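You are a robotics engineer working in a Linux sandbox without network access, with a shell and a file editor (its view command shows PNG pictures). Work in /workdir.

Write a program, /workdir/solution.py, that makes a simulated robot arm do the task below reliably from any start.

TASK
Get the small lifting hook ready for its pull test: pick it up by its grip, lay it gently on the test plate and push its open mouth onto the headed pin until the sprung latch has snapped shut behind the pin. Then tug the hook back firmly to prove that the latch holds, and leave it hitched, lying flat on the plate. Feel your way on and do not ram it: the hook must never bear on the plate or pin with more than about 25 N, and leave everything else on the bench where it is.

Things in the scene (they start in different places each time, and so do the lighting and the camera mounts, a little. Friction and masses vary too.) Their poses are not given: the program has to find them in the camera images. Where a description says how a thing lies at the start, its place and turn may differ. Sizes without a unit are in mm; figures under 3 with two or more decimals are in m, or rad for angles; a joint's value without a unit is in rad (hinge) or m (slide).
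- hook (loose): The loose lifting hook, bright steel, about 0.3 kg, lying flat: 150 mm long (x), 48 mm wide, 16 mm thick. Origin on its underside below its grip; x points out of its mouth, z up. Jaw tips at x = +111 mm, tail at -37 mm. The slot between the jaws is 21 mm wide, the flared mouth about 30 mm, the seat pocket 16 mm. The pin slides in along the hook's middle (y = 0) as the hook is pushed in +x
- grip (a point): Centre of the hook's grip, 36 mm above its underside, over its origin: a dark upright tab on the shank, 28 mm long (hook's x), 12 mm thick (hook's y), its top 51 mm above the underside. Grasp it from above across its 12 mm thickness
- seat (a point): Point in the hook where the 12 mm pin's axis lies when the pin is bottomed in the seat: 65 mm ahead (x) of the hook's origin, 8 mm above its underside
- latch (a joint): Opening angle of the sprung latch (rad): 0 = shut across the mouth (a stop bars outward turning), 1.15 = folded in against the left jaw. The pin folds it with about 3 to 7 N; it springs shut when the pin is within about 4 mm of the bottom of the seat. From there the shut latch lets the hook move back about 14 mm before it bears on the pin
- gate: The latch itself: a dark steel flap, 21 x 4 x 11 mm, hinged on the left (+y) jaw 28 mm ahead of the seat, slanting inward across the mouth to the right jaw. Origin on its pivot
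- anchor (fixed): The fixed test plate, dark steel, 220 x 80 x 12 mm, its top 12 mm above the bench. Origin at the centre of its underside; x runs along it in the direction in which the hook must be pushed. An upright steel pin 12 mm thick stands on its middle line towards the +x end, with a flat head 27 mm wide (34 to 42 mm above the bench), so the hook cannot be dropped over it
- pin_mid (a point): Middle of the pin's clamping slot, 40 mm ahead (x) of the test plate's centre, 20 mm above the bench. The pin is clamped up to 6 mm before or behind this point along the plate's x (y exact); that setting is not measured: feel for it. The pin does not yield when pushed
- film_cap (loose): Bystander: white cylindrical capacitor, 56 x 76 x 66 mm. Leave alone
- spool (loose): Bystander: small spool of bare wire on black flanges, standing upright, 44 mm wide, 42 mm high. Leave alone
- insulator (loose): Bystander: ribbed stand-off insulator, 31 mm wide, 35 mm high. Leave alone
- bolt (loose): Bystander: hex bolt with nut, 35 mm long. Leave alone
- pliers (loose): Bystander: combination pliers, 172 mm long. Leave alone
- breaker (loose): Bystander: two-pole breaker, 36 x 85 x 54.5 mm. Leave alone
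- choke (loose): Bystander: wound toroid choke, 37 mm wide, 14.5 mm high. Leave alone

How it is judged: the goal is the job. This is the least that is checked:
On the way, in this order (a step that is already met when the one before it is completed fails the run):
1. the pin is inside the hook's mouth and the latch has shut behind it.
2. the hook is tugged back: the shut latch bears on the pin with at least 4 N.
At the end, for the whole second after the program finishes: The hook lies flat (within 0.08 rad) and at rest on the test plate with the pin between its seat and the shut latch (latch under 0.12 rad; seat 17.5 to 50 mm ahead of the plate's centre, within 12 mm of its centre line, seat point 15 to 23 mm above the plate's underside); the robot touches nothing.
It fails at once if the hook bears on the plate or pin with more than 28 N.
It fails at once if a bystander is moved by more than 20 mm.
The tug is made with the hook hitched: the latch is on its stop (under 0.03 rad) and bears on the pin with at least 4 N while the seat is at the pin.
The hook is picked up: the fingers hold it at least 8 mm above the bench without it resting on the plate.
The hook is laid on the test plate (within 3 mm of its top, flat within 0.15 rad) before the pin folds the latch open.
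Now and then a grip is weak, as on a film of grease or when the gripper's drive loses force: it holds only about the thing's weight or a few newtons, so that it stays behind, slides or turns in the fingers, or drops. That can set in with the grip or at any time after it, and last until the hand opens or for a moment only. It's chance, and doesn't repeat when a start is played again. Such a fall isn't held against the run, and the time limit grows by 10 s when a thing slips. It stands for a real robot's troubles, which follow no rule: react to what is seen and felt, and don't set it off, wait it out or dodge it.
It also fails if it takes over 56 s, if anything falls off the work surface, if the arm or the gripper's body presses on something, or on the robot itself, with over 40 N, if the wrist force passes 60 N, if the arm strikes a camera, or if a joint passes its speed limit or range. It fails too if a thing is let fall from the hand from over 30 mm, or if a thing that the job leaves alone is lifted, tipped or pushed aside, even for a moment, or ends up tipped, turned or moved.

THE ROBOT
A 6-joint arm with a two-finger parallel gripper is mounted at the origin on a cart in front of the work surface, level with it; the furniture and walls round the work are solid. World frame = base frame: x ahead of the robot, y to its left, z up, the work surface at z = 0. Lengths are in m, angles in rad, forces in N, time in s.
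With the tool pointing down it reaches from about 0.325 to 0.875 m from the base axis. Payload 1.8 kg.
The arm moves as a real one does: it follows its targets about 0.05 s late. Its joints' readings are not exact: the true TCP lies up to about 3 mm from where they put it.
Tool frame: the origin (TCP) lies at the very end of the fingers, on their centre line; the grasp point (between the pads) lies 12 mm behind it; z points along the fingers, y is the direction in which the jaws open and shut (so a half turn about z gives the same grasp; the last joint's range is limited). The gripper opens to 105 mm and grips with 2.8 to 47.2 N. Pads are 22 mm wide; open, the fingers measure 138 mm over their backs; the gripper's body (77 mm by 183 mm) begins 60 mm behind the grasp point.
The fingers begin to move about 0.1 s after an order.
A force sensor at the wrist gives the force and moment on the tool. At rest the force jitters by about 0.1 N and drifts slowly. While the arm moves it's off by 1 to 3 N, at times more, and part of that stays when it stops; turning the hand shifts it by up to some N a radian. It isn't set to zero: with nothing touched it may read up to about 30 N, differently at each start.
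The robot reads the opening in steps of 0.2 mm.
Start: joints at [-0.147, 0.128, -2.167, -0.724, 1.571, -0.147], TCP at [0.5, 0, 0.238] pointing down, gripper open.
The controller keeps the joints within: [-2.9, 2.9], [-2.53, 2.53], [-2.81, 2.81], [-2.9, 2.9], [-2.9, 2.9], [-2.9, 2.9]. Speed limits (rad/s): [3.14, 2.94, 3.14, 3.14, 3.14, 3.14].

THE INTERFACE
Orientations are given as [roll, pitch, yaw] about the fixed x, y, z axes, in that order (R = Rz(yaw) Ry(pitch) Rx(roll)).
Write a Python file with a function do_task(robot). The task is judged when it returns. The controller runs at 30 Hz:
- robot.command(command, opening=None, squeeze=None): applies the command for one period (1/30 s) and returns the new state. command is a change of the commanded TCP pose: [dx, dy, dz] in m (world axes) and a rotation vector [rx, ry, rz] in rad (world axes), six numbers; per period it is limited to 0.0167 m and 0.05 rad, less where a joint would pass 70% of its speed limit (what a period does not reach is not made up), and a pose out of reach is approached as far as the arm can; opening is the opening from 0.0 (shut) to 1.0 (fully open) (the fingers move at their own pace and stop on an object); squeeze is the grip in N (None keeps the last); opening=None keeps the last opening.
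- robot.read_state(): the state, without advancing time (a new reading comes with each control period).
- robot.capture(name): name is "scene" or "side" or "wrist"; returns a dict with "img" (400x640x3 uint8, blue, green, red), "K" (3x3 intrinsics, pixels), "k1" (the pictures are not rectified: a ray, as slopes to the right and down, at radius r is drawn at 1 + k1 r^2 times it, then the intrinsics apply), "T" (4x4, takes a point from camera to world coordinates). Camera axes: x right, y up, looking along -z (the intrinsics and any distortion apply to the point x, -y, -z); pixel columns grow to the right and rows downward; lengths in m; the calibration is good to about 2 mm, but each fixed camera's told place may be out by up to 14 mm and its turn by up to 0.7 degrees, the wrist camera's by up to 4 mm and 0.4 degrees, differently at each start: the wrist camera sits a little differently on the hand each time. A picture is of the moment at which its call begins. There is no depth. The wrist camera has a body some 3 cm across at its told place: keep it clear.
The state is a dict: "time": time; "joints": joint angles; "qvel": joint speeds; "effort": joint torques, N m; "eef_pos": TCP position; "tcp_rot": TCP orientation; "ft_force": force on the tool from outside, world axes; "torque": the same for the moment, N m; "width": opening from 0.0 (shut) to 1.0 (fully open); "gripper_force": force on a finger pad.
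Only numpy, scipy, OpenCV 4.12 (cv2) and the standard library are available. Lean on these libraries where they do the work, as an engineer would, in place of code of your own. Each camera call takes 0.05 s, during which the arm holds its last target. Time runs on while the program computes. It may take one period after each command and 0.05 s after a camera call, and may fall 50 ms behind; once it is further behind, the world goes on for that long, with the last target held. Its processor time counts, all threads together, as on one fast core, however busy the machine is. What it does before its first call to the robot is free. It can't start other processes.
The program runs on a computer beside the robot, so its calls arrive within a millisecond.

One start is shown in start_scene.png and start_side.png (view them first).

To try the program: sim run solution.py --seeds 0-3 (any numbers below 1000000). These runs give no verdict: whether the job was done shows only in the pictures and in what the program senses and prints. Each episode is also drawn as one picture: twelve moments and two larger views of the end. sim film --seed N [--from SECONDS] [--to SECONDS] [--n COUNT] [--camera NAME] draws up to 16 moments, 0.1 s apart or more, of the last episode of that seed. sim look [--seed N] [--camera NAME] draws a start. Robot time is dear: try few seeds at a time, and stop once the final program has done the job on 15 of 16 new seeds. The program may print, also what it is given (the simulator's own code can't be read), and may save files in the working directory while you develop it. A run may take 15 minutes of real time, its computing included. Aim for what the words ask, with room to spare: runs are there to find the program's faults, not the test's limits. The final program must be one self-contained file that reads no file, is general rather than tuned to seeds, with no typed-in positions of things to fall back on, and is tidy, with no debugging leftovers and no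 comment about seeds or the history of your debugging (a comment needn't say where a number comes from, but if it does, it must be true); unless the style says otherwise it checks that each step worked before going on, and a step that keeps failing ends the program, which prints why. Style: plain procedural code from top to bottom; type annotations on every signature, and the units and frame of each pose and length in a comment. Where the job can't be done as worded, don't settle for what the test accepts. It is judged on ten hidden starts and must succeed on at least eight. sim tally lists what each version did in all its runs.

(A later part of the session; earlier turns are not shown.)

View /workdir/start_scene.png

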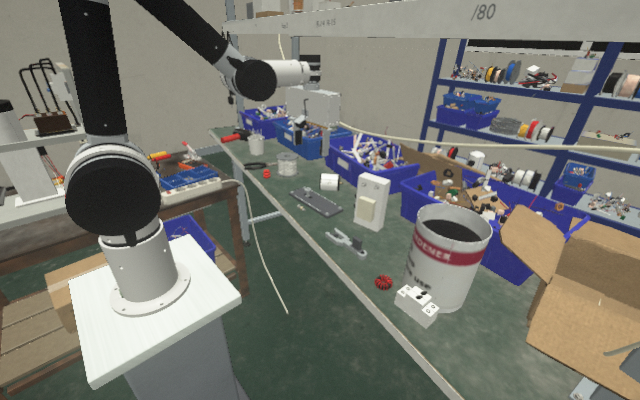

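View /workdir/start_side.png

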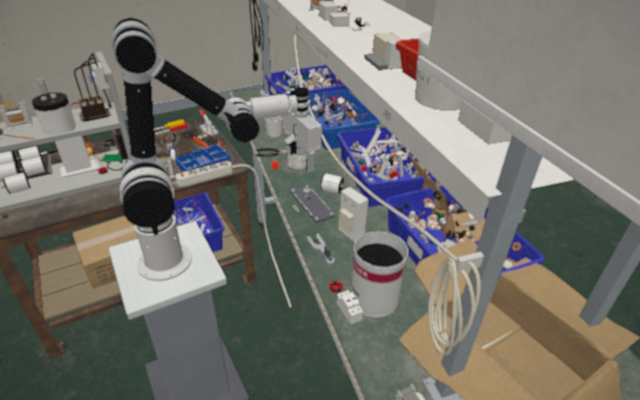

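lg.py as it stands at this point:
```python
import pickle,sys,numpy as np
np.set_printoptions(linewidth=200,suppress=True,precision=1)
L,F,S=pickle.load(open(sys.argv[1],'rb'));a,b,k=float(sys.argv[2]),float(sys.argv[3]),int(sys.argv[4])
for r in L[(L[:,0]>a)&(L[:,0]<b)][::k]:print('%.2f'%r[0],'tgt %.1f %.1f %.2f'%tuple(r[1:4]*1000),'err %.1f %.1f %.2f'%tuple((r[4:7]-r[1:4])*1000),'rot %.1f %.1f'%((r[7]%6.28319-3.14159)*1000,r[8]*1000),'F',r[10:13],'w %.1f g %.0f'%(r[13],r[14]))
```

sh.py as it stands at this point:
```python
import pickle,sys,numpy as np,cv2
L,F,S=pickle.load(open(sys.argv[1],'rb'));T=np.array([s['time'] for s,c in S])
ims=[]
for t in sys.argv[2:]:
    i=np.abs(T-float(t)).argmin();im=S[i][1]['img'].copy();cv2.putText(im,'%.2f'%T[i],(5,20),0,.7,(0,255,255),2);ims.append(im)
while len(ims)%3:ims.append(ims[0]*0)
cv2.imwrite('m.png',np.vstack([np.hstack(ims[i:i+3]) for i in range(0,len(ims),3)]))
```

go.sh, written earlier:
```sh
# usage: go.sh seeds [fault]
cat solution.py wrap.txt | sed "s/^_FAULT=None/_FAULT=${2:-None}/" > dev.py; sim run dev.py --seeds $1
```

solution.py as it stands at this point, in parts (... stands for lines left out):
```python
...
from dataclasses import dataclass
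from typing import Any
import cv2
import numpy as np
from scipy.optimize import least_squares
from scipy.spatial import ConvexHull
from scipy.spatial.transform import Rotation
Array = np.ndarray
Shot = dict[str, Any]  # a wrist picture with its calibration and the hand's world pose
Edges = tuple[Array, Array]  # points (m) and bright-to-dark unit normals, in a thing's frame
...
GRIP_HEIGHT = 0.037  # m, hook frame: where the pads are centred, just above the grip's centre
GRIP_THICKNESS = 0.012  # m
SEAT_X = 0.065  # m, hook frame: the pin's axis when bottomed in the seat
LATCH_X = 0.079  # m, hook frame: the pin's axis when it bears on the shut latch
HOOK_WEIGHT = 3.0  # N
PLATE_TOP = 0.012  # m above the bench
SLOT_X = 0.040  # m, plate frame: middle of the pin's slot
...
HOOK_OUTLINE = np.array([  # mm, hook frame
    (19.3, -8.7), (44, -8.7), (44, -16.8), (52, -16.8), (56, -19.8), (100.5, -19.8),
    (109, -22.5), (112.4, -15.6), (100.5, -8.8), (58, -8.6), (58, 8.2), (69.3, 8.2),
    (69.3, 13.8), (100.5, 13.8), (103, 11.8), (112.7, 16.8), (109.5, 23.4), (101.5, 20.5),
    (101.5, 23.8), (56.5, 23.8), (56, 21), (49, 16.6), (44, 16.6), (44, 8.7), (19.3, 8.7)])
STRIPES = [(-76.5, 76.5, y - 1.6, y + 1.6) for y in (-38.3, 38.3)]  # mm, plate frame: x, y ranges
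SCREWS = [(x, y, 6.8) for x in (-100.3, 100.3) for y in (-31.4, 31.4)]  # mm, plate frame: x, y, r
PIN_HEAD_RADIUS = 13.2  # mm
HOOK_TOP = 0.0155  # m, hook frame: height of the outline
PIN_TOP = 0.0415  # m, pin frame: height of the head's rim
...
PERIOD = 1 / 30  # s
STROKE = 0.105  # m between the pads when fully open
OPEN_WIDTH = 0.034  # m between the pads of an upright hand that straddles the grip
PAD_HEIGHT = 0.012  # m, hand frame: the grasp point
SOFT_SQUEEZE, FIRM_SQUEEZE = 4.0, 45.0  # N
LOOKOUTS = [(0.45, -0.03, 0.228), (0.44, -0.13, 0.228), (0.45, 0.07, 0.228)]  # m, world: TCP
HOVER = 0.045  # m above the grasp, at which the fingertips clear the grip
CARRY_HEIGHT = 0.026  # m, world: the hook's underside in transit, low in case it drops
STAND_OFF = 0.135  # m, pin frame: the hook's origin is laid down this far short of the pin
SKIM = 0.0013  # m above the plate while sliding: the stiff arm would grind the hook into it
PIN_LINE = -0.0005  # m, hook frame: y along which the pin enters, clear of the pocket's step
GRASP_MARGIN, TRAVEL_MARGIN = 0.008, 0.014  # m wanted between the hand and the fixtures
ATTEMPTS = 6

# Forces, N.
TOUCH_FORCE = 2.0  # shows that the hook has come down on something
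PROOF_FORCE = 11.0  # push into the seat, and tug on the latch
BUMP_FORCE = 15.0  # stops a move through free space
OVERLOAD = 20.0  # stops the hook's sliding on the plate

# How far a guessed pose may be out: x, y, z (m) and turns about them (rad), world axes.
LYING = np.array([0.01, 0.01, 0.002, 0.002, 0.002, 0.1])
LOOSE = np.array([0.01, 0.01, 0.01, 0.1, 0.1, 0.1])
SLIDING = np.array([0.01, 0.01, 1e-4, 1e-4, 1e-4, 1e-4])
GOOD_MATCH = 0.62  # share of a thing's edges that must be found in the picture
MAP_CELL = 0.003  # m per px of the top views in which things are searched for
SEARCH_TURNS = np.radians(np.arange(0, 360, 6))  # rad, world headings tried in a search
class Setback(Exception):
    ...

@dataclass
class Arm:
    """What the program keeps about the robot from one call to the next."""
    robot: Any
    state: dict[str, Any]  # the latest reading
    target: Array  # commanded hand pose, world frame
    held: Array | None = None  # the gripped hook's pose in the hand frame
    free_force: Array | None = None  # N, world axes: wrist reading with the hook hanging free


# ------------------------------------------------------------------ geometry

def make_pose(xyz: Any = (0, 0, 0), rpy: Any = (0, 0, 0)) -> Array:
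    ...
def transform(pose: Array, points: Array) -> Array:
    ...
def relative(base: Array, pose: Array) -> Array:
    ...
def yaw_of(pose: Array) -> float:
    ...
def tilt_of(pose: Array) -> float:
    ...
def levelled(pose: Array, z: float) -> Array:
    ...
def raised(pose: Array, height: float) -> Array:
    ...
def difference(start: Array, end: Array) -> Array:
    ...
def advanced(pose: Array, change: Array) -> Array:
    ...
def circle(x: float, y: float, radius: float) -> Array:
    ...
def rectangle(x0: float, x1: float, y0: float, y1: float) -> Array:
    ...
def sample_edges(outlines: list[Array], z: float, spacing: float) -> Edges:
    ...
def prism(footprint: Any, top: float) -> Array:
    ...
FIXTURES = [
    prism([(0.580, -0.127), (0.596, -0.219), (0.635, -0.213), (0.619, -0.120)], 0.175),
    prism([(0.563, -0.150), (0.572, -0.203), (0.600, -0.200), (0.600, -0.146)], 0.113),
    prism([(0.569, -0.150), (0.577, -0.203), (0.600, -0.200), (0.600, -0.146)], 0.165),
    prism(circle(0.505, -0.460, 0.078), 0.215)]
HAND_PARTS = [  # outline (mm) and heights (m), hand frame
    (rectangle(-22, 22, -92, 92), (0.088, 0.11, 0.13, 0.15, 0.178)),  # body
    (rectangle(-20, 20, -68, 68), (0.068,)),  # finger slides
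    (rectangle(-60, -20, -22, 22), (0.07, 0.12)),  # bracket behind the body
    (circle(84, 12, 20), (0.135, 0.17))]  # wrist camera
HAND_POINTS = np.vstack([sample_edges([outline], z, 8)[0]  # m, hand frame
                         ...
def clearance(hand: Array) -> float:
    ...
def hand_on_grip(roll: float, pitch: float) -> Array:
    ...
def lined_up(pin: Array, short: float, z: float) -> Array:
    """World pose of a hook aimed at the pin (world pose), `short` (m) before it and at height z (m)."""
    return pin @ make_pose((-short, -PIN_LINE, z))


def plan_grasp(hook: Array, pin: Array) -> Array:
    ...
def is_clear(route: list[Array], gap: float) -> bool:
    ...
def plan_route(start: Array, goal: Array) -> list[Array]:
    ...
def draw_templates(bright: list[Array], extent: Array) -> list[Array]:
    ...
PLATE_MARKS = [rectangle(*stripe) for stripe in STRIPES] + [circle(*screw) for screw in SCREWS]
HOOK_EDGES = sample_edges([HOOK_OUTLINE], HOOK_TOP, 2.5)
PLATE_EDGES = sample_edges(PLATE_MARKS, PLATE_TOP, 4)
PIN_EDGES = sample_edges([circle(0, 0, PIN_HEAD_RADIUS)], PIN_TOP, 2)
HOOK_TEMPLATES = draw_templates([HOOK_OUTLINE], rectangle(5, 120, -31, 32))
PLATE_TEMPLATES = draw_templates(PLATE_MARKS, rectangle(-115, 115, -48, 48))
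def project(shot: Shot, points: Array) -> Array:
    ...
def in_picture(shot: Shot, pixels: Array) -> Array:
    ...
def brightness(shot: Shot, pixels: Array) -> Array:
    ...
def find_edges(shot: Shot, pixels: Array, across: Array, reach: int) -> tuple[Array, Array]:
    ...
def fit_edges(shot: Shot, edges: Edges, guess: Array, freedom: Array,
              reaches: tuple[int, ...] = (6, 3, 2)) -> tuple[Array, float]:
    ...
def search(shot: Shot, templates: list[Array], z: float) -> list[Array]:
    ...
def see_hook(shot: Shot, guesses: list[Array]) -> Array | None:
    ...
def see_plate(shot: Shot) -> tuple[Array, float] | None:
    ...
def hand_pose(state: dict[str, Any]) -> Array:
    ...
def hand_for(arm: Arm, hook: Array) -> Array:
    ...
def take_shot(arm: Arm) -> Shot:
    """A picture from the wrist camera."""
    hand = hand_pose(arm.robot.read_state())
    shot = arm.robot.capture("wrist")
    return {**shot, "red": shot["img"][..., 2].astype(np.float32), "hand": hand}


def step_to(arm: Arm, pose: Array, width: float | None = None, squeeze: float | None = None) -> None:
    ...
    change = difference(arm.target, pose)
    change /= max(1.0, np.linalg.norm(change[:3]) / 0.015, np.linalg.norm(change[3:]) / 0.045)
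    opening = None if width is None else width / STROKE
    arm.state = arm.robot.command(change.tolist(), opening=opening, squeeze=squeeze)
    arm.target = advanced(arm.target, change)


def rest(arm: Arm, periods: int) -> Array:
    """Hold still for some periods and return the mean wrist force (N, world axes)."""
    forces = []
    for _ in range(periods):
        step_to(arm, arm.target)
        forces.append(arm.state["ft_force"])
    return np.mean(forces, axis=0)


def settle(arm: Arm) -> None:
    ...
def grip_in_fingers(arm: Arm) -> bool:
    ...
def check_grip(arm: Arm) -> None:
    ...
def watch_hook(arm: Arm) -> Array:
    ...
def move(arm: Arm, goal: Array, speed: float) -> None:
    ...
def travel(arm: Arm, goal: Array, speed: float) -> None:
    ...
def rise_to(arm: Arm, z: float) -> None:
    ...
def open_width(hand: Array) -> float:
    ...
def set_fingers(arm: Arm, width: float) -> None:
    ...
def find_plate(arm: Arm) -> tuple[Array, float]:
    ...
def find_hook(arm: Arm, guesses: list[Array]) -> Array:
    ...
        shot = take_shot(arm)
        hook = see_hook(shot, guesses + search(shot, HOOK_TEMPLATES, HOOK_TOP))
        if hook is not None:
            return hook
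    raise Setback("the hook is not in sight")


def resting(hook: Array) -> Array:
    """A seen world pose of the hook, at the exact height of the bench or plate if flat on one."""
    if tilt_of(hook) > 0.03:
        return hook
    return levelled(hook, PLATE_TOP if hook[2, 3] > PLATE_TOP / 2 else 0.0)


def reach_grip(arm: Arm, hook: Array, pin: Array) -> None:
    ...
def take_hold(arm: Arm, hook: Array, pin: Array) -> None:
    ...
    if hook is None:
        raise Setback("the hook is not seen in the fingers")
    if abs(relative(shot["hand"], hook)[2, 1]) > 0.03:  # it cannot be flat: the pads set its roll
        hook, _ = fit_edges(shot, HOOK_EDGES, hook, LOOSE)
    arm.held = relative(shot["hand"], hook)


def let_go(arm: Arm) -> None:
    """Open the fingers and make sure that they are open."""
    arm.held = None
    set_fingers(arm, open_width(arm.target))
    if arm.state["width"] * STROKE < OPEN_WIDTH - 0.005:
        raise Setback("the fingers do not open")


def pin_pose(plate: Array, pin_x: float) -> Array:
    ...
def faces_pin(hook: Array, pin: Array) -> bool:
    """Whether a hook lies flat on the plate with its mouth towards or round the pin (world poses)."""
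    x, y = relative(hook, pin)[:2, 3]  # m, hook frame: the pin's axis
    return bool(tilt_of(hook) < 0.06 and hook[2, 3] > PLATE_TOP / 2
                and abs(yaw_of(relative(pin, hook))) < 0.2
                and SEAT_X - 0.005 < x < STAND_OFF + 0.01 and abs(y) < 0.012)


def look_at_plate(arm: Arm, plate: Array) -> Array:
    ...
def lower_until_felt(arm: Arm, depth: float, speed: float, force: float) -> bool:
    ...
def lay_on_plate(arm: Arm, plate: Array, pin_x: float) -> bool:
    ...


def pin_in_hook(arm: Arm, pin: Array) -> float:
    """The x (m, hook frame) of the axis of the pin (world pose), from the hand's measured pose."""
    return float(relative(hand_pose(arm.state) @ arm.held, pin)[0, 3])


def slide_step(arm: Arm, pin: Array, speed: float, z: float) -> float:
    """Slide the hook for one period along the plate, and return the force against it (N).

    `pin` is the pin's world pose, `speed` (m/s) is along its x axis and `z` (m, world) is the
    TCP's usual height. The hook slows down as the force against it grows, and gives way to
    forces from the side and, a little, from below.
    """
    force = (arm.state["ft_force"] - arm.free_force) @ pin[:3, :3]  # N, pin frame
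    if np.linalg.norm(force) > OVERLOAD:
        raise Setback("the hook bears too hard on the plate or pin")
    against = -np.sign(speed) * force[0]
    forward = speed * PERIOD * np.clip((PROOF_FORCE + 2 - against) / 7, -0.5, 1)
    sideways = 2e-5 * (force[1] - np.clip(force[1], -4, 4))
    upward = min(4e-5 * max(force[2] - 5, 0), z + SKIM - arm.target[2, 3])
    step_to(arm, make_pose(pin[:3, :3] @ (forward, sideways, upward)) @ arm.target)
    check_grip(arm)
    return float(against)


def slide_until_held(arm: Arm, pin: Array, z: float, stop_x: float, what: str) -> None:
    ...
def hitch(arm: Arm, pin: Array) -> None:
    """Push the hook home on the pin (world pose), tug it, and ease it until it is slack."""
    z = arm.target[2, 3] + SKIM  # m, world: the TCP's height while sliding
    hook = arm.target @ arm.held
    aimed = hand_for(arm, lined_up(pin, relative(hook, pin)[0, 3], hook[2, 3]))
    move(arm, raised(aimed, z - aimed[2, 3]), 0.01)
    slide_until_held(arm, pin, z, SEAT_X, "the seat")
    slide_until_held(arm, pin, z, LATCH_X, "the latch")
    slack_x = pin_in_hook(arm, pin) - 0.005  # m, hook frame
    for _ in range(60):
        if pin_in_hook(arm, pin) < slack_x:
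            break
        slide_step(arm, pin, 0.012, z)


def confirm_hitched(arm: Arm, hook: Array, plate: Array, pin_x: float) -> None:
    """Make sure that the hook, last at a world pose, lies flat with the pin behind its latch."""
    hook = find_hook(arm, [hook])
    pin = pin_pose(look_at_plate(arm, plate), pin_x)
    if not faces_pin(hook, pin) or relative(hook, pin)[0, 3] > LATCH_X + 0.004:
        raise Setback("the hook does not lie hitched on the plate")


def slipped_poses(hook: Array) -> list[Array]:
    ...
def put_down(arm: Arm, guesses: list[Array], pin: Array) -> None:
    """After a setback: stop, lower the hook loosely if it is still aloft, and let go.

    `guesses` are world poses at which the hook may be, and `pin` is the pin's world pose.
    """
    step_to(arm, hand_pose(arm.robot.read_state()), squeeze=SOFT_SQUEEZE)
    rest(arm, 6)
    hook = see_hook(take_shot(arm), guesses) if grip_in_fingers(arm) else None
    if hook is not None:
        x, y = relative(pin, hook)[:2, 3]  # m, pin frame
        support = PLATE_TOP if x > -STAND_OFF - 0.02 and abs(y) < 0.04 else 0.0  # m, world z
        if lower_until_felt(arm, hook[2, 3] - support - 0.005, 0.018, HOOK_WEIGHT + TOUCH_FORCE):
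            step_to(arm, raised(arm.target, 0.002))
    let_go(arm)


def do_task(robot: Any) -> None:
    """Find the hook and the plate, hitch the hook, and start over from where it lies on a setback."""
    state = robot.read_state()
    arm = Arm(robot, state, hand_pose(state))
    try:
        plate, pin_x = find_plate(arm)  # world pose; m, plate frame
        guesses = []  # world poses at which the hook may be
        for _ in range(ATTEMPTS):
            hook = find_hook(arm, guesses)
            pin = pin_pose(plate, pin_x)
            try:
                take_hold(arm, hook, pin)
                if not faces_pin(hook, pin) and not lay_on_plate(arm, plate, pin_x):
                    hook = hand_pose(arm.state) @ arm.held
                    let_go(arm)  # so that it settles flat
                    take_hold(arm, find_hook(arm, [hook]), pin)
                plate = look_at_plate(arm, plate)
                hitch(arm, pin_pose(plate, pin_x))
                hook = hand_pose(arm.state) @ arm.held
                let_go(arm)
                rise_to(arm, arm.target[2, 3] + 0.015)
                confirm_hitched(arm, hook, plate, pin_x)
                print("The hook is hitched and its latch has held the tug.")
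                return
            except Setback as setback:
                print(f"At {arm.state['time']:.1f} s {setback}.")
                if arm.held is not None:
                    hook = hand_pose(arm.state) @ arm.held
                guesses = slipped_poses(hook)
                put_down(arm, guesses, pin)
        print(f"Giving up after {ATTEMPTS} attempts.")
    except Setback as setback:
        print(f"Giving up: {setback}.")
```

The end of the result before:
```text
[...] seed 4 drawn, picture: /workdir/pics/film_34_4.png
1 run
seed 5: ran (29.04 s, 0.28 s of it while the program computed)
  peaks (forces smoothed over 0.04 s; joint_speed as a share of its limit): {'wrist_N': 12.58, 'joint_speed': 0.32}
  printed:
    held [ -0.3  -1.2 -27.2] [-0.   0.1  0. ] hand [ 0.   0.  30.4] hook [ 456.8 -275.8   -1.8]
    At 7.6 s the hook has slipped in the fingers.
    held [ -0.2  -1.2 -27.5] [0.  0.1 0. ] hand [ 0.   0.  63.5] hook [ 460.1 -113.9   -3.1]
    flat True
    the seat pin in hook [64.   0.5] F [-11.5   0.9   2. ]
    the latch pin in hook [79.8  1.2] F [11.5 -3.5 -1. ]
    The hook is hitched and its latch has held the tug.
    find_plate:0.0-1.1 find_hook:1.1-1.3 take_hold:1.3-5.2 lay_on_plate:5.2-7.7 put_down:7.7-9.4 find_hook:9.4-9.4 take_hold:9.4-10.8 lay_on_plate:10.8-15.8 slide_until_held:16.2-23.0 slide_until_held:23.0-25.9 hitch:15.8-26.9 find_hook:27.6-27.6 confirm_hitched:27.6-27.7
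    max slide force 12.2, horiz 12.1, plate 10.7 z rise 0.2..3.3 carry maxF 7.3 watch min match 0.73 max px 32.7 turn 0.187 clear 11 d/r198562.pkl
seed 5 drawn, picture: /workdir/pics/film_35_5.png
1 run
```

```bash
cd /workdir; python3 lg.py d/r196599.pkl 16.5 26 3; python3 sh.py d/r196599.pkl 17.4 17.8 18.6 20.6 22.2 24.2 26.5 30.7 34.5; cp m.png m2.png;  python3 sh.py d/r193733.pkl 7.3 7.6 8.5 10.3 11.9 16.3
```

View /workdir/m2.png

View /workdir/m.png

```text
16.52 tgt 538.6 118.8 37.05 err -0.0 -0.2 0.50 rot 0.8 -3.9 F [-4.2 -2.8  0. ] w 11.7 g 45
16.67 tgt 538.9 120.5 37.05 err 0.3 -0.1 0.75 rot -0.4 -4.2 F [-4.1 -2.4 -0.2] w 11.7 g 45
16.77 tgt 539.1 122.2 37.05 err 0.3 -0.2 0.74 rot -0.0 -4.2 F [-3.6 -1.8 -0.1] w 11.7 g 45
16.92 tgt 539.4 123.9 37.05 err 0.5 0.3 0.90 rot -0.7 -4.4 F [-3.7 -1.5 -0.1] w 11.7 g 45
17.02 tgt 539.6 125.5 37.05 err 0.5 -0.2 0.93 rot -0.7 -4.4 F [-3.5 -1.4 -0.1] w 11.7 g 45
17.12 tgt 539.9 127.2 37.05 err 0.6 -0.2 1.00 rot -1.0 -4.5 F [-4.  -1.2  0.1] w 11.7 g 45
17.27 tgt 540.1 128.9 37.05 err 0.7 -0.0 1.00 rot -1.1 -4.6 F [-3.4 -1.3 -0.1] w 11.7 g 45
17.37 tgt 540.4 130.6 37.05 err 0.7 -0.2 1.02 rot -1.0 -4.6 F [-3.1 -0.8  0.1] w 11.7 g 45
17.47 tgt 540.6 132.2 37.05 err 0.7 -0.1 1.04 rot -1.1 -4.7 F [-2.6 -0.6  0. ] w 11.7 g 45
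17.62 tgt 540.8 133.5 37.05 err 0.6 -0.0 0.99 rot -1.0 -4.7 F [-2.5 -0.1  0.1] w 11.7 g 45
17.72 tgt 541.0 134.5 37.05 err 0.9 0.0 1.20 rot -1.6 -5.1 F [0.1 1.5 0.9] w 12.6 g 45
17.87 tgt 541.1 135.2 37.05 err 1.3 0.3 1.58 rot -3.0 -5.5 F [-0.8  2.   0.3] w 12.7 g 45
17.97 tgt 542.4 135.4 38.63 err 0.5 0.5 0.18 rot -2.7 -7.2 F [ 0.4 -1.   1.2] w 12.6 g 45
18.07 tgt 542.4 135.4 38.63 err 0.6 0.5 0.25 rot -2.9 -7.4 F [ 0.2 -0.   1.2] w 11.9 g 45
18.22 tgt 542.4 135.4 38.63 err 0.6 0.5 0.25 rot -2.9 -7.4 F [ 0.2 -0.2  1.1] w 11.9 g 45
18.32 tgt 542.4 135.4 38.63 err 0.6 0.5 0.25 rot -2.9 -7.4 F [0.1 0.  1.3] w 11.9 g 4
18.42 tgt 542.4 135.4 38.63 err 0.6 0.5 0.30 rot -3.1 -7.4 F [-0.1 -0.2  3.3] w 18.4 g 0
18.52 tgt 542.4 135.4 38.63 err 0.6 0.5 0.31 rot -3.1 -7.4 F [ 0.1 -0.2  3.5] w 31.4 g 0
18.62 tgt 542.4 135.4 38.63 err 0.7 0.5 0.33 rot -3.2 -7.5 F [ 0.3 -0.2  3.5] w 33.7 g 0
18.88 tgt 542.4 135.4 38.63 err 0.7 0.5 0.32 rot -3.1 -7.4 F [ 0.  -0.1  3.7] w 34.1 g 0
18.98 tgt 542.7 135.4 38.21 err -0.0 0.5 0.30 rot -1.1 -6.9 F [-0.1 -0.2  3.4] w 34.1 g 0
19.07 tgt 543.1 135.5 37.42 err -0.8 0.3 0.55 rot 1.6 -5.9 F [-0.   0.2  3.5] w 34.1 g 0
19.18 tgt 543.3 135.5 37.00 err 0.4 -0.1 1.53 rot -0.4 -3.8 F [0.4 0.1 3.4] w 34.1 g 0
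19.27 tgt 543.3 135.5 37.00 err 0.7 -0.1 1.70 rot -1.1 -3.4 F [0.2 0.1 3.4] w 34.1 g 0
19.38 tgt 543.3 135.5 37.00 err 0.8 -0.2 1.73 rot -1.3 -3.1 F [0.3 0.1 3.5] w 34.1 g 0
19.48 tgt 543.3 135.5 37.00 err 0.9 -0.2 1.78 rot -1.5 -2.9 F [ 0.3 -0.   3.4] w 34.1 g 0
19.57 tgt 543.3 135.5 37.00 err 0.9 -0.3 1.82 rot -1.7 -2.8 F [0.1 0.2 3.6] w 34.1 g 0
19.68 tgt 543.3 135.5 37.00 err 1.0 -0.3 1.84 rot -1.8 -2.7 F [0.2 0.  3.5] w 34.1 g 0
19.77 tgt 543.3 135.5 37.00 err 1.0 -0.3 1.85 rot -1.9 -2.7 F [ 0.1 -0.   3.4] w 34.1 g 0
19.88 tgt 543.3 135.5 37.00 err 1.0 -0.3 1.86 rot -1.9 -2.7 F [-0.   0.1  2.8] w 34.1 g 0
19.98 tgt 543.3 135.5 37.00 err 1.0 -0.3 1.88 rot -1.9 -2.6 F [-0.1  0.   3.2] w 27.6 g 0
20.07 tgt 543.3 135.5 37.00 err 1.0 -0.3 1.84 rot -1.8 -2.6 F [ 1.7 -0.1  1.8] w 12.1 g 4
20.18 tgt 543.3 135.5 37.00 err 1.0 -0.3 1.83 rot -1.8 -2.6 F [-1.1 -0.2  3.4] w 11.9 g 9
20.27 tgt 543.3 135.5 37.00 err 1.0 -0.3 1.82 rot -1.7 -2.6 F [-2.2 -0.2  4.4] w 11.9 g 24
20.38 tgt 543.3 135.5 37.00 err 1.0 -0.3 1.78 rot -1.9 -2.5 F [-5.9 -1.3 15.8] w 11.7 g 40
20.48 tgt 543.3 135.5 37.00 err 1.0 -0.3 1.78 rot -1.9 -2.5 F [-5.7 -1.1 15.8] w 11.7 g 45
20.57 tgt 543.3 135.5 37.00 err 1.0 -0.3 1.78 rot -1.9 -2.5 F [-5.9 -1.1 16.1] w 11.7 g 45
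20.77 tgt 543.1 135.5 37.10 err 1.2 -0.3 1.68 rot -1.9 -2.5 F [-5.8 -1.2 15.9] w 11.7 g 45
20.93 tgt 542.0 135.6 37.73 err 2.3 -0.4 1.04 rot -1.9 -2.6 F [-5.5 -1.3 15.3] w 11.7 g 45
21.07 tgt 541.2 135.7 38.15 err 3.1 -0.5 0.62 rot -1.8 -2.6 F [-5.8 -0.8 15.3] w 11.7 g 45
21.18 tgt 540.9 136.1 39.14 err 3.3 -0.9 -0.39 rot -1.8 -2.6 F [-6.4 -0.7 16.1] w 11.7 g 45
21.27 tgt 540.9 136.7 39.60 err 3.4 -1.6 -0.83 rot -1.8 -2.6 F [-6.9 -0.8 16.4] w 11.7 g 45
21.43 tgt 540.8 137.3 39.60 err 3.3 -2.0 -0.83 rot -1.9 -2.2 F [-8.1 -4.7 17.7] w 11.7 g 45
21.52 tgt 544.2 135.3 38.77 err 0.2 0.2 -0.10 rot -1.3 -2.4 F [-2.1 -0.4  4.5] w 12.2 g 4
21.62 tgt 544.2 135.3 38.77 err 0.2 0.2 -0.09 rot -1.2 -2.4 F [-2.  -0.2  5.9] w 12.2 g 4
21.77 tgt 544.2 135.3 38.77 err 0.2 0.2 -0.10 rot -1.2 -2.4 F [-2.2 -0.1  5.9] w 12.2 g 4
21.88 tgt 544.2 135.3 38.77 err 0.2 0.2 -0.10 rot -1.2 -2.4 F [-2.  -0.3  5.8] w 12.2 g 4
21.98 tgt 544.2 135.3 38.77 err 0.2 0.2 -0.13 rot -1.2 -2.4 F [-0.2 -0.1  3.3] w 14.4 g 0
22.07 tgt 544.2 135.3 38.77 err 0.2 0.3 -0.12 rot -1.0 -3.1 F [-0.   0.1  3.3] w 29.0 g 0
22.18 tgt 544.2 135.3 38.77 err 0.2 0.4 -0.13 rot -0.9 -3.3 F [-0.  -0.1  3. ] w 33.4 g 0
22.43 tgt 544.2 135.3 38.77 err 0.2 0.5 -0.13 rot -0.7 -4.0 F [0.2 0.2 3.2] w 34.1 g 0
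22.53 tgt 544.3 135.3 38.55 err 0.1 0.5 0.11 rot -0.8 -4.0 F [0.2 0.3 3. ] w 34.1 g 0
22.63 tgt 544.5 135.5 37.74 err -0.5 0.3 0.52 rot 1.1 -3.5 F [-0.1 -0.2  3.3] w 34.1 g 0
22.73 tgt 544.7 135.6 37.06 err 0.0 0.3 1.54 rot 0.0 -3.8 F [ 0.  -0.1  3.4] w 34.1 g 0
22.83 tgt 544.7 135.6 37.00 err 0.7 0.4 2.01 rot -1.3 -4.1 F [-0.  -0.1  3.1] w 34.1 g 0
22.93 tgt 544.7 135.6 37.00 err 0.8 0.4 2.02 rot -1.4 -4.1 F [-0.1 -0.1  2.9] w 34.1 g 0
23.03 tgt 544.7 135.6 37.00 err 0.8 0.4 2.08 rot -1.6 -4.2 F [0.1 0.  3. ] w 34.1 g 0
23.13 tgt 544.7 135.6 37.00 err 0.9 0.4 2.10 rot -1.7 -4.2 F [-0.   0.   3.2] w 34.1 g 0
23.23 tgt 544.7 135.6 37.00 err 1.0 0.2 2.12 rot -2.0 -3.3 F [0.1 0.  3.1] w 34.1 g 0
23.33 tgt 544.7 135.6 37.00 err 1.0 0.2 2.13 rot -2.0 -3.3 F [ 0.3 -0.   3.2] w 34.1 g 0
23.43 tgt 544.7 135.6 37.00 err 1.0 0.2 2.14 rot -2.1 -3.2 F [-0.1  0.4  3. ] w 34.1 g 0
23.53 tgt 544.7 135.6 37.00 err 1.0 0.1 2.16 rot -2.3 -2.6 F [-0.3  0.2  3.1] w 31.9 g 0
23.63 tgt 544.7 135.6 37.00 err 0.9 0.0 1.82 rot -1.7 -2.4 F [0.1 0.1 2.8] w 16.5 g 0
23.73 tgt 544.7 135.6 37.00 err 0.8 0.0 1.48 rot -1.3 -2.3 F [-1.  -0.1 10.9] w 12.1 g 4
23.83 tgt 544.7 135.6 37.00 err 0.8 0.0 1.49 rot -1.3 -2.3 F [-2.6 -0.3 12.5] w 11.9 g 19
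23.93 tgt 544.7 135.6 37.00 err 0.8 0.0 1.49 rot -1.3 -2.3 F [-3.  -0.4 13. ] w 11.7 g 35
24.03 tgt 544.7 135.6 37.00 err 0.8 0.0 1.50 rot -1.3 -2.4 F [-3.3 -0.4 13. ] w 11.7 g 45
24.13 tgt 544.7 135.6 37.00 err 0.8 0.0 1.49 rot -1.3 -2.4 F [-3.  -0.4 12.8] w 11.7 g 45
24.33 tgt 544.7 135.6 37.01 err 0.9 0.0 1.48 rot -1.3 -2.3 F [-3.3 -0.1 13.1] w 11.7 g 45
24.48 tgt 544.2 135.6 37.17 err 1.3 -0.0 1.33 rot -1.3 -2.3 F [-3.  -0.3 12.9] w 11.7 g 45
24.58 tgt 542.9 135.8 37.61 err 2.5 -0.2 0.87 rot -1.2 -2.3 F [-6.6 -0.5 15.7] w 11.7 g 45
24.73 tgt 541.6 135.9 38.08 err 3.8 -0.3 0.39 rot -1.1 -2.3 F [-8.5 -1.  17.9] w 11.9 g 45
24.88 tgt 541.0 136.0 38.30 err 3.9 -0.4 0.17 rot -1.9 -2.7 F [-7.7  0.2 17.7] w 11.7 g 45
24.98 tgt 540.9 136.4 39.33 err 4.0 -0.8 -0.87 rot -1.9 -2.7 F [-7.5  0.4 17.9] w 11.7 g 45
25.08 tgt 540.8 137.0 39.60 err 4.0 -1.4 -1.10 rot -1.7 -2.7 F [-8.6  0.5 12.2] w 11.7 g 45
25.23 tgt 540.6 137.7 39.60 err 4.2 -2.1 -1.09 rot -1.7 -2.7 F [-8.7  0.6 12.7] w 11.7 g 45
25.33 tgt 540.4 138.3 39.60 err 4.2 -2.7 -1.12 rot -1.6 -2.7 F [-7.7  1.1 16.7] w 11.7 g 45
25.43 tgt 540.3 138.9 39.60 err 4.3 -3.3 -1.14 rot -1.5 -2.7 F [-8.2  0.9 17.2] w 11.9 g 45
25.58 tgt 540.2 139.5 39.60 err 4.5 -4.0 -1.13 rot -1.5 -2.7 F [-8.5  0.9 17.6] w 11.9 g 45
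25.68 tgt 540.0 140.2 39.60 err 4.6 -4.6 -1.13 rot -1.6 -2.5 F [-8.8 -0.7 17.9] w 11.9 g 45
25.78 tgt 544.5 135.6 38.45 err 0.2 -0.1 -0.05 rot -1.5 -2.6 F [-1.9  1.2  1.6] w 12.4 g 4
25.88 tgt 544.5 135.6 38.45 err 0.4 -0.5 -0.08 rot -1.1 -2.4 F [-1.4  0.3  3.6] w 12.4 g 4
```

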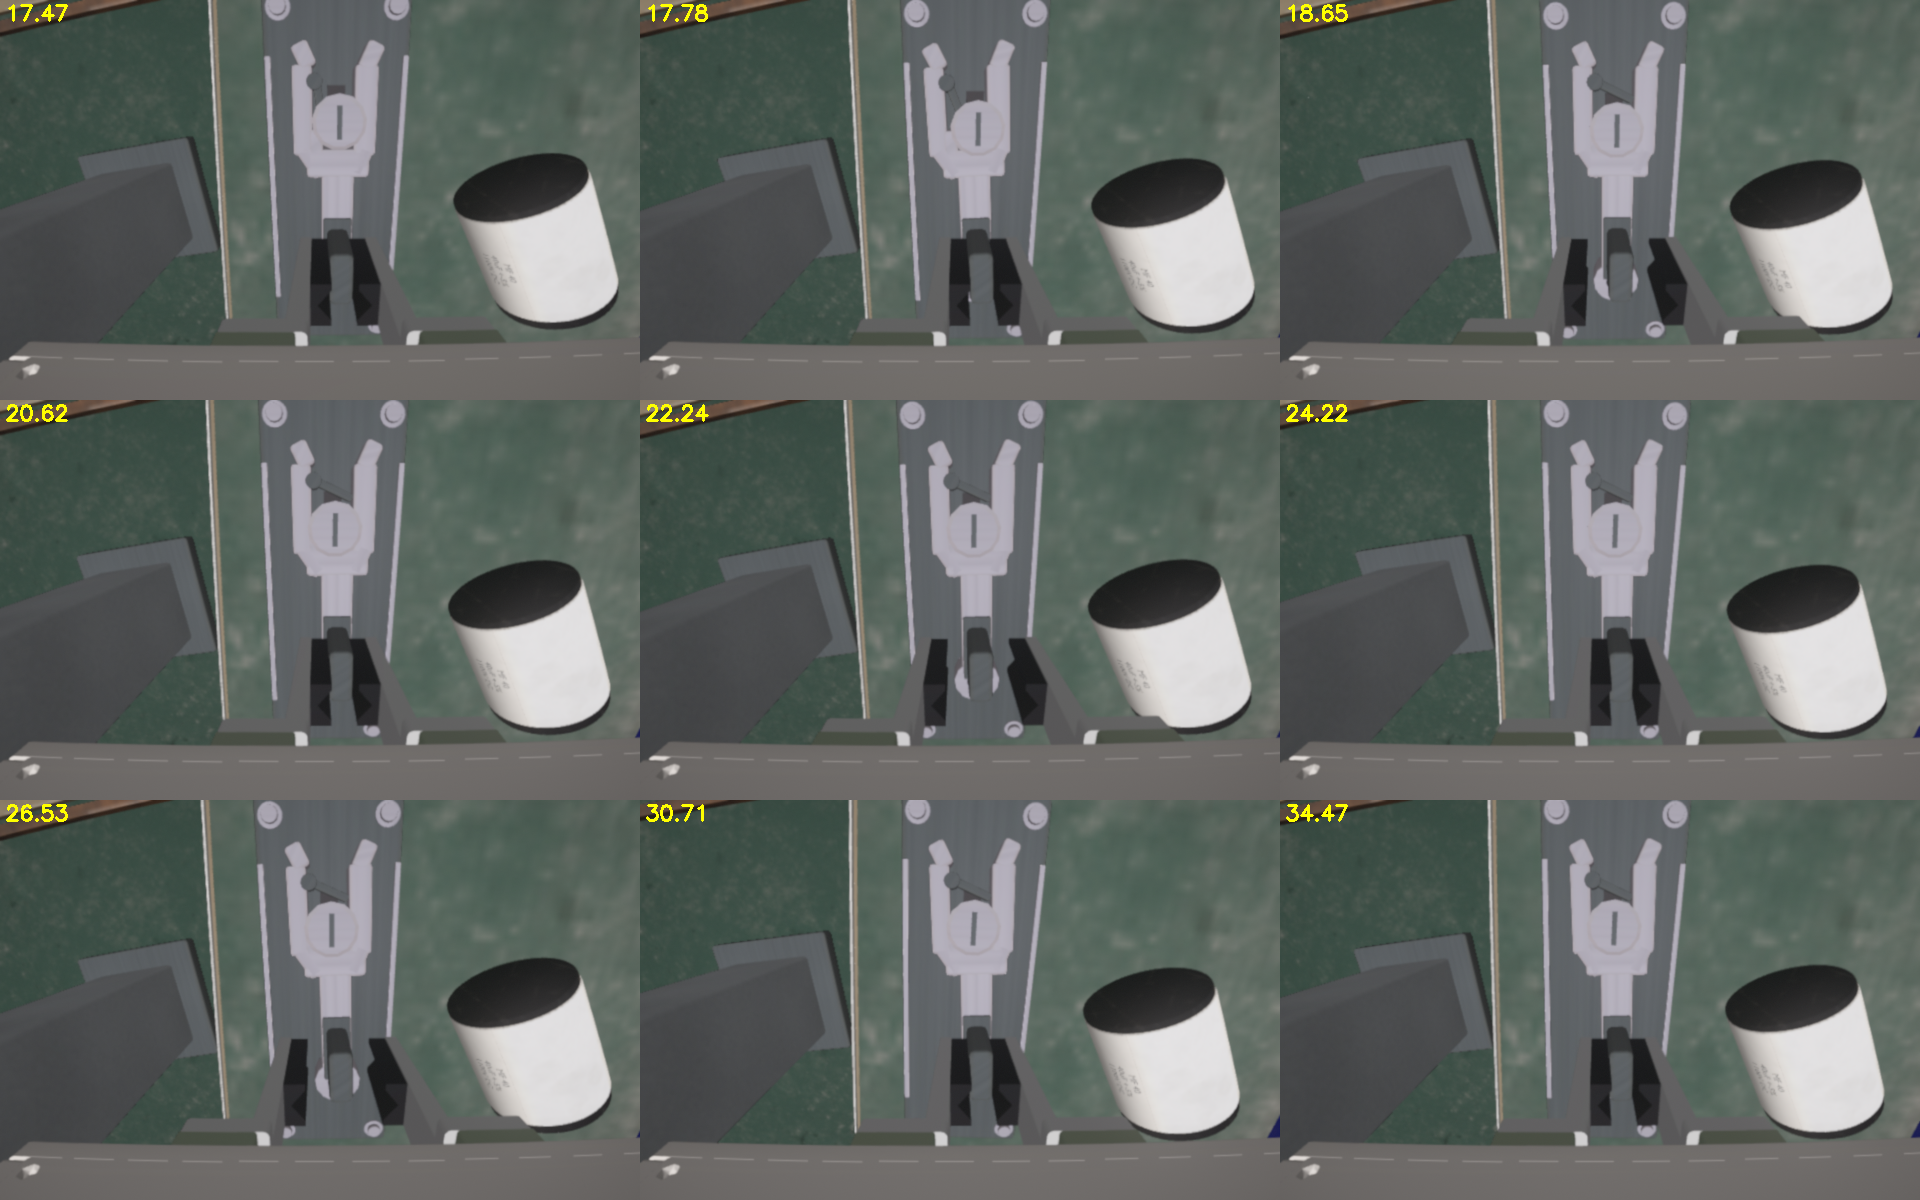

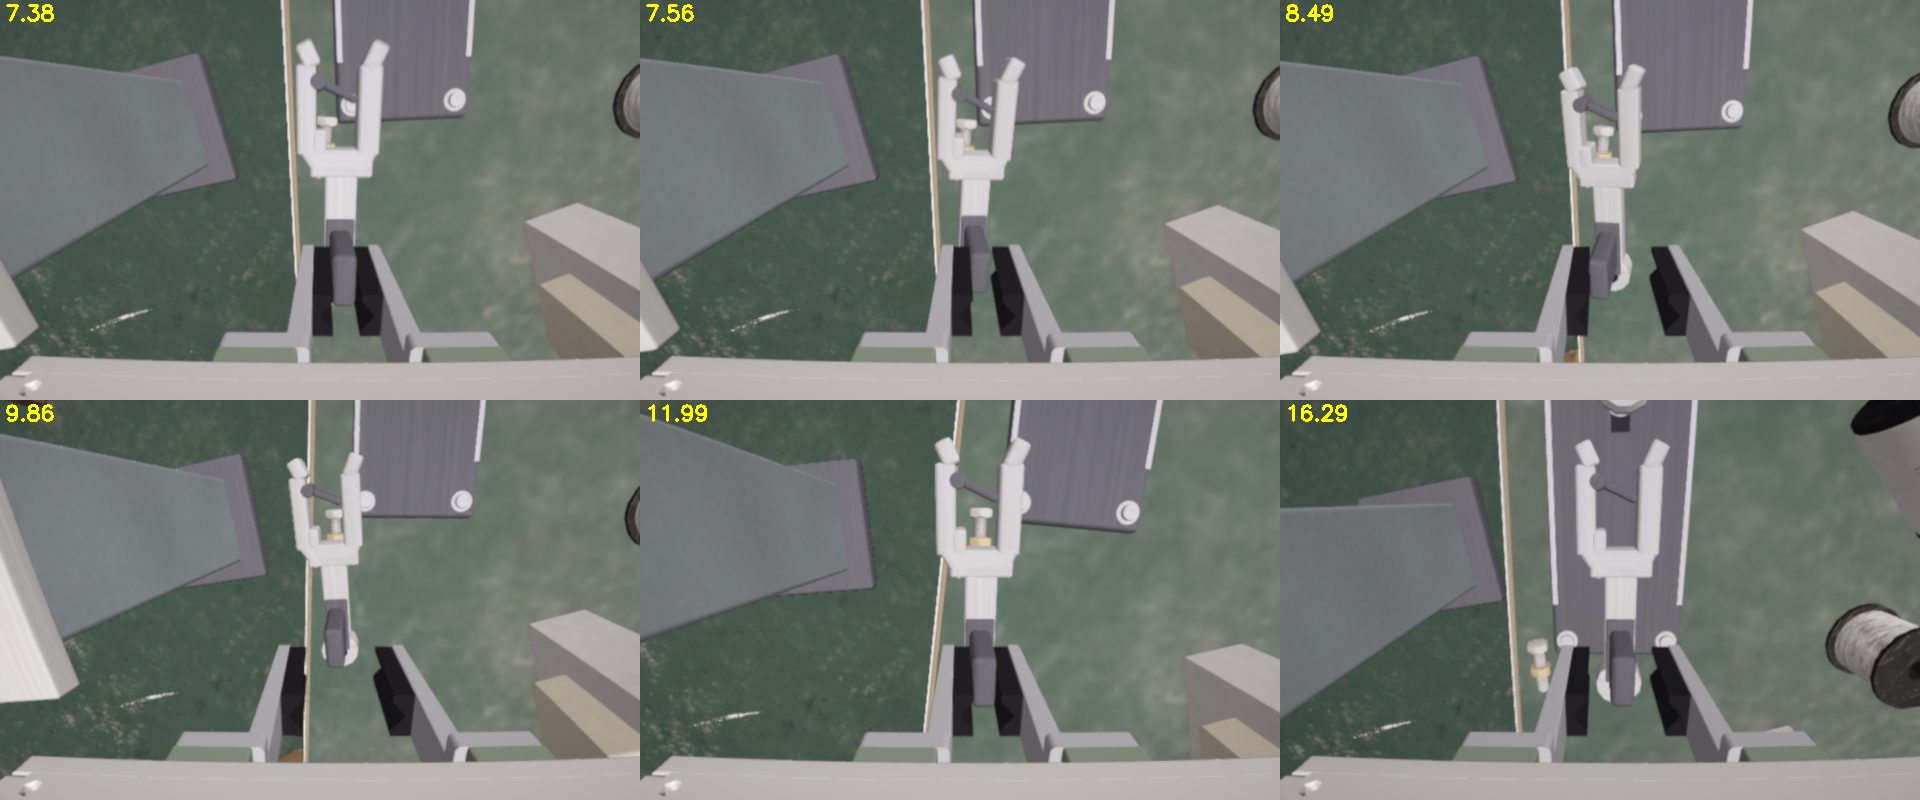

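```bash
cd /workdir; python3 - <<'E'
s=open('solution.py').read()
def rep(a,b,n=1):
    global s
    assert s.count(a)>=1,a
    s=s.replace(a,b)
def cut(a,b,new):
    global s
    i=s.index(a);j=s.index(b,i);s=s[:i]+new+s[j:]
rep("    held: Array | None = None ","    camera_shift: Array  # m, hand frame: correction to the wrist camera's told place\n    held: Array | None = None ")
rep("Arm(robot, state, hand_pose(state))","Arm(robot, state, hand_pose(state), np.zeros(3))")
rep('''    return {**shot, "red"''','''    camera = make_pose(hand[:3, :3] @ arm.camera_shift) @ shot["T"]  # world pose
    return {**shot, "T": camera, "red"''')
rep("PROOF_FORCE = 11.0","EASY_FORCE = 5.0  # the hand gives way to any more than this\nPROOF_FORCE = 11.0")
rep("ATTEMPTS = 6","GIVE = 0.0004  # m per N that the target gives way: the joints stick for the first 3 mm or so\nATTEMPTS = 6")
rep('''def rest(arm''','''def contact_force(arm: Arm) -> Array:
    """Force (N, world axes) of the bench, plate and pin on the hook."""
    return arm.state["ft_force"] - arm.free_force


def eased_towards(arm: Arm, goal: Array, force: Array) -> Array:
    """The next target (world pose) on the way to a goal that gives way to a force (N, world axes)."""
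    give = np.clip(GIVE * (force - np.clip(force, -EASY_FORCE, EASY_FORCE)), -0.005, 0.005)
    change = 0.15 * difference(arm.target, make_pose(give) @ goal)
    return advanced(arm.target, change / max(1.0, np.linalg.norm(change[:3]) / 0.001))


def rest(arm''')
cut("def resting(","def let_go(",'''def support_height(hook: Array, pin: Array) -> float:
    """World height (m) of the plate or bench under the hook's middle; both are world poses."""
    x, y, _ = transform(relative(pin, hook), np.array([0.04, 0, 0]))  # m, pin frame
    return PLATE_TOP if abs(x + SLOT_X) < 0.11 and abs(y) < 0.04 else 0.0


def resting(hook: Array, pin: Array) -> Array:
    """The hook as seen, set to the exact height of its support if it is flat; all world poses."""
    return hook if tilt_of(hook) > 0.03 else levelled(hook, support_height(hook, pin))


def reach_grip(arm: Arm, hook: Array, pin: Array) -> None:
    """Put the open fingers on either side of the hook's grip; `hook` and `pin` are world poses."""
    grasp = plan_grasp(resting(hook, pin), pin)
    step_to(arm, arm.target, max(open_width(grasp), open_width(arm.target)))
    change = difference(arm.target, grasp)
    if np.linalg.norm(change[:3]) > 0.015 or np.linalg.norm(change[3:]) > 0.35:
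        rise_to(arm, grasp[2, 3] + HOVER)
        travel(arm, raised(grasp, HOVER), 0.3)
        hook = see_hook(take_shot(arm), [hook])
        if hook is None:
            raise Setback("the hook is not where it was seen before")
        arm.camera_shift[2] += np.clip(resting(hook, pin)[2, 3] - hook[2, 3], -0.006, 0.006)
        grasp = plan_grasp(resting(hook, pin), pin)
    move(arm, grasp, 0.08)
    settle(arm)


def tighten(arm: Arm, roll: float) -> None:
    """Close the fingers and raise the squeeze without wedging the hook against its support.

    A hand that leans sideways by `roll` (rad) rolls the hook onto its edge, so it rises to suit.
    """
    arm.free_force = rest(arm, 3) - (0, 0, HOOK_WEIGHT)
    set_fingers(arm, 0.0)
    goal, squeeze = raised(arm.target, 0.018 * abs(roll)), SOFT_SQUEEZE
    for _ in range(45):
        force = contact_force(arm)
        if np.linalg.norm(force) < 2 * EASY_FORCE:
            if arm.state["gripper_force"] > 0.95 * FIRM_SQUEEZE:
                break
            squeeze = min(squeeze + 4.0, FIRM_SQUEEZE)
        step_to(arm, eased_towards(arm, goal, force), squeeze=squeeze)
    check_grip(arm)


def take_hold(arm: Arm, hook: Array, pin: Array) -> None:
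    """Grip the hook and measure how it sits in the hand; `hook` and `pin` are world poses."""
    reach_grip(arm, hook, pin)
    roll, pitch, _ = Rotation.from_matrix(relative(hook, arm.target)[:3, :3]).as_euler("xyz")
    tighten(arm, roll)
    shot = take_shot(arm)
    hook = see_hook(shot, [shot["hand"] @ np.linalg.inv(hand_on_grip(0.0, pitch + nod))
                           for nod in (0.0, 0.06, -0.06, 0.12, -0.12)])
    if hook is None:
        raise Setback("the hook is not seen in the fingers")
    if abs(relative(shot["hand"], hook)[2, 1]) > 0.03:  # it cannot be flat: the pads set its roll
        hook, _ = fit_edges(shot, HOOK_EDGES, hook, LOOSE)
    arm.held = relative(shot["hand"], hook)
    # The pads centre the hook, so any sideways offset in the picture is the camera's own.
    offset = transform(arm.held, np.array([0, 0, HOOK_TOP]))[1]  # m, hand frame
    arm.camera_shift[1] -= offset
    arm.held[1, 3] -= offset


''')
rep("tilt_of(hook) < 0.06 and hook[2, 3] > PLATE_TOP / 2\n                and abs(","tilt_of(hook) < 0.06 and abs(")
cut("def slide_step","def confirm_hitched",'''def slide_step(arm: Arm, pin: Array, speed: float) -> float:
    """Slide the hook for one period along the plate, and return the force against it (N).

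    `pin` is the pin's world pose and `speed` (m/s) is along its x axis. The hook is drawn into
    line with the pin and advances only when nearly so. It slows down as the force against it
    grows, and gives way to forces from the side and from below.
    """
    force = contact_force(arm)
    if np.linalg.norm(force) > OVERLOAD:
        raise Setback("the hook bears too hard on the plate or pin")
    along = pin[:3, 0]  # world axes
    against = -np.sign(speed) * (force @ along)
    short = relative(arm.target @ arm.held, pin)[0, 3]  # m, hook frame: the pin's axis
    goal = hand_for(arm, lined_up(pin, short, arm.plate_z + SKIM))
    in_line = np.linalg.norm(difference(arm.target, goal)[:3]) < 0.0025
    pace = np.clip((PROOF_FORCE + 2 - against) / 7, -0.5, 1.0 if in_line else 0.0)
    target = eased_towards(arm, goal, force - (force @ along) * along)
    step_to(arm, make_pose(pace * speed * PERIOD * along) @ target)
    check_grip(arm)
    return float(against)


def slide_until_held(arm: Arm, pin: Array, stop_x: float, what: str) -> None:
    """Slide the hook until `what` bears on the pin (world pose) with the proof force.

    That must happen with the pin's axis at `stop_x` (m, hook frame).
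    """
    sense = 1 if stop_x == SEAT_X else -1
    pressed = 0  # periods in a row at the proof force
    for period in range(300):
        to_go = sense * (pin_in_hook(arm, pin) - stop_x)  # m
        if to_go < -0.009:
            raise Setback(f"{what} has not stopped the hook")
        against = slide_step(arm, pin, sense * np.interp(to_go, (0.003, 0.008), (0.006, 0.017)))
        pressed = pressed + 1 if against > PROOF_FORCE - 1 else 0
        if period % 8 == 7:
            watch_hook(arm)
        if pressed >= 8:
            if abs(relative(watch_hook(arm), pin)[0, 3] - stop_x) > 0.005:
                raise Setback(f"the hook has jammed before {what} met the pin")
            return
    raise Setback(f"{what} has not come to bear on the pin")


def hitch(arm: Arm, pin: Array) -> None:
    """Push the hook home on the pin (world pose), tug it, and ease it until it is slack."""
    slide_until_held(arm, pin, SEAT_X, "the seat")
    slide_until_held(arm, pin, LATCH_X, "the latch")
    slack_x = pin_in_hook(arm, pin) - 0.005  # m, hook frame
    for _ in range(60):
        if pin_in_hook(arm, pin) < slack_x:
            break
        slide_step(arm, pin, 0.012)


''')
# the pin's pose for sliding carries the height at which the hook rests
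rep("lined_up(pin, short, arm.plate_z + SKIM)","lined_up(pin, short, PLATE_TOP + SKIM)")
rep('''ease it until it is slack."""
''','''ease it until it is slack."""
    pin = levelled(pin, (arm.target @ arm.held)[2, 3] - PLATE_TOP)  # height as felt, not as seen
''')
rep("`short` (m) before it and at height z (m).","`short` (m) before it and z (m) above its base.")
rep('''        x, y = relative(pin, hook)[:2, 3]  # m, pin frame
        support = PLATE_TOP if x > -STAND_OFF - 0.02 and abs(y) < 0.04 else 0.0  # m, world z
        if lower_until_felt(arm, hook[2, 3] - support - 0.005, 0.018,''','''        drop = hook[2, 3] - support_height(hook, pin)  # m
        if lower_until_felt(arm, drop - 0.005, 0.018,''')
open('solution.py','w').write(s)
w=open('wrap.txt').read().replace("print(a[4],'pin","print(a[3],'pin").replace("'hook',(a[1][:3,3]*1000).round(1))","'hook',(a[1][:3,3]*1000).round(1),'cam',(a[0].camera_shift*1000).round(1))").replace("_EV=[]","np.set_printoptions(suppress=True)\n_EV=[]")
open('wrap.txt','w').write(w)
E
sh go.sh 4 "('slide_until_held',5.0,'weak',99)"; sh go.sh 6 "('slide_until_held',3.6,'weak',99)"; sh go.sh 7 "('slide_until_held',9.0,'weak',99)"
```

```text
seed 4: ran (33.13 s, 0.47 s of it while the program computed)
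  peaks (forces smoothed over 0.04 s; joint_speed as a share of its limit): {'wrist_N': 13.18, 'joint_speed': 0.46}
  printed:
    held [ -0.4  -0.  -23.9] [-0.   0.1  0.3] hand [ 0.   0.  73.4] hook [ 441.9 -231.6   -4.1] cam [0.  0.2 5.2]
    flat False
    held [  0.   -0.  -24.1] [-0.1  0.1  0.3] hand [ 0.   0.  81.5] hook [532.1  69.5  12.9] cam [0.  0.3 5.2]
    At 19.3 s the hook has slipped in the fingers.
    held [ -0.1   0.  -24.7] [0.  0.1 0.4] hand [ 0.   0.  81.5] hook [542.5 140.2  13.2] cam [0.  0.3 5.2]
    the seat pin in hook [63.2  0.7] F [-10.9  -1.2   2.9]
    At 23.3 s the fingers have lost their force.
    held [  0.3   0.  -24.6] [0.  0.1 0.4] hand [ 0.   0.  81.1] hook [542.2 140.3  13.4] cam [0.  0.3 5.2]
    the seat pin in hook [63.1  1. ] F [-11.7  -1.    5.1]
    the latch pin in hook [78.4  0.9] F [11.  -3.6 -1.9]
    The hook is hitched and its latch has held the tug.
    find_plate:0.0-1.2 find_hook:1.2-1.3 take_hold:1.3-5.4 lay_on_plate:5.4-10.9 find_hook:11.3-11.4 take_hold:11.4-12.6 slide_until_held:12.7-19.3 hitch:12.7-19.3 put_down:19.3-20.2 find_hook:20.2-20.3 take_hold:20.3-22.0 slide_until_held:22.1-23.3 slide_until_held:23.3-23.3 hitch:22.1-23.3 put_down:23.3-24.1 find_hook:24.1-24.3 take_hold:24.3-26.0 slide_until_held:26.0-27.2 slide_until_held:27.2-30.0 hitch:26.0-30.9 find_hook:31.6-31.7 confirm_hitched:31.6-31.8
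    max slide force 13.2, horiz 12.2, plate 7.6 z rise 0.8..4.0 carry maxF 5.9 watch min match 0.73 max px 8.4 turn 0.028 clear 19 d/r202219.pkl
seed 4 drawn, picture: /workdir/pics/film_36_4.png
1 run
seed 6: ran (30.65 s, 0.42 s of it while the program computed)
  peaks (forces smoothed over 0.04 s; joint_speed as a share of its limit): {'wrist_N': 13.15, 'joint_speed': 0.45}
  printed:
    held [ -0.2  -0.  -23.8] [-0.1  0.2  0.2] hand [ 0.   0.  83.4] hook [ 477.1 -282.8   -0. ] cam [ 0.   1.3 -1.3]
    flat True
    At 15.4 s the hook has slipped in the fingers.
    held [ -0.4   0.  -24.9] [0.  0.1 0.3] hand [ 0.   0.  93.2] hook [554.6  -1.7  13.2] cam [ 0.   1.3 -1.3]
    At 20.7 s the hook has slipped in the fingers.
    held [  0.2   0.  -25.5] [0.  0.1 0.3] hand [ 0.  0. 90.] hook [552.6  15.6  12.6] cam [ 0.   1.4 -1.3]
    the seat pin in hook [63.6  1.3] F [-11.5   1.6  -0.8]
    the latch pin in hook [78.8  0.1] F [11.8 -3.8 -1.1]
    The hook is hitched and its latch has held the tug.
    find_plate:0.0-1.1 find_hook:1.1-1.2 take_hold:1.2-5.5 lay_on_plate:5.5-11.6 slide_until_held:11.7-15.5 hitch:11.7-15.5 put_down:15.5-16.3 find_hook:16.3-16.4 take_hold:16.4-18.1 slide_until_held:18.2-20.7 hitch:18.2-20.7 put_down:20.7-21.5 find_hook:21.5-21.7 take_hold:21.7-23.2 slide_until_held:23.2-24.6 slide_until_held:24.6-27.5 hitch:23.2-28.5 find_hook:29.2-29.2 confirm_hitched:29.2-29.3
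    max slide force 12.6, horiz 12.6, plate 9.7 z rise 0.1..3.6 carry maxF 5.1 watch min match 0.75 max px 9.2 turn 0.023 clear 12 d/r204466.pkl
seed 6 drawn, picture: /workdir/pics/film_37_6.png
1 run
seed 7: stopped at 34.83 s: the program stopped with an error, or used up its computing time (34.83 s, 0.35 s of it while the program computed)
  peaks (forces smoothed over 0.04 s; joint_speed as a share of its limit): {'wrist_N': 13.72, 'joint_speed': 0.44}
  printed:
    Traceback (most recent call last):
      File "/workdir/dev.py", line 867, in do_task
        _pk.dump((L,F,_R.shots),open(n,'wb'))
        ~~~~~~~~^^^^^^^^^^^^^^^^^^^^^^^^^^^^^
    OSError: [Errno 27] File too large
    held [ -0.1  -0.  -24.4] [-0.   0.1  0.2] hand [ 0.   0.  60.2] hook [ 469.1 -169.8   -1. ] cam [ 0.  -0.8  0.9]
    At 7.4 s the hook has slipped in the fingers.
    held [  0.1  -0.  -23.9] [-0.   0.1  0.3] hand [ 0.   0.  78.3] hook [477.7 -46.1   0.2] cam [ 0.  -0.8  0.9]
    flat True
    the seat pin in hook [63.3  0.4] F [-13.2   3.    3.5]
    At 24.5 s the hook has slipped in the fingers.
    held [  0.9  -0.  -24.9] [-0.   0.1  0.4] hand [ 0.   0.  89.7] hook [571.5 118.   12.6] cam [ 0.  -0.8  0.9]
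    the seat pin in hook [62.9  0.3] F [-12.    0.8   1.3]
    the latch pin in hook [78.1  0.2] F [12.2 -3.6 -1.8]
    The hook is hitched and its latch has held the tug.
    find_plate:0.0-1.1 find_hook:1.1-1.3 take_hold:1.3-5.1 lay_on_plate:5.1-7.4 put_down:7.4-9.3 find_hook:9.3-9.3 take_hold:9.3-10.6 lay_on_plate:10.6-15.2 slide_until_held:15.3-22.4 slide_until_held:22.4-24.6 hitch:15.3-24.6 put_down:24.6-25.4 find_hook:25.4-25.5 take_hold:25.5-27.3 slide_until_held:27.3-30.3 slide_until_held:30.3-33.0 hitch:27.3-34.0 find_hook:34.7-34.8 confirm_hitched:34.7-34.8
    max slide force 14.2, horiz 13.7, plate 7.4 z rise 0.0..3.5 carry maxF 5.9 watch min match 0.73 max px 20.7 turn 0.138 clear 11 d/r207380.pkl
seed 7 drawn, picture: /workdir/pics/film_38_7.png
1 run
```

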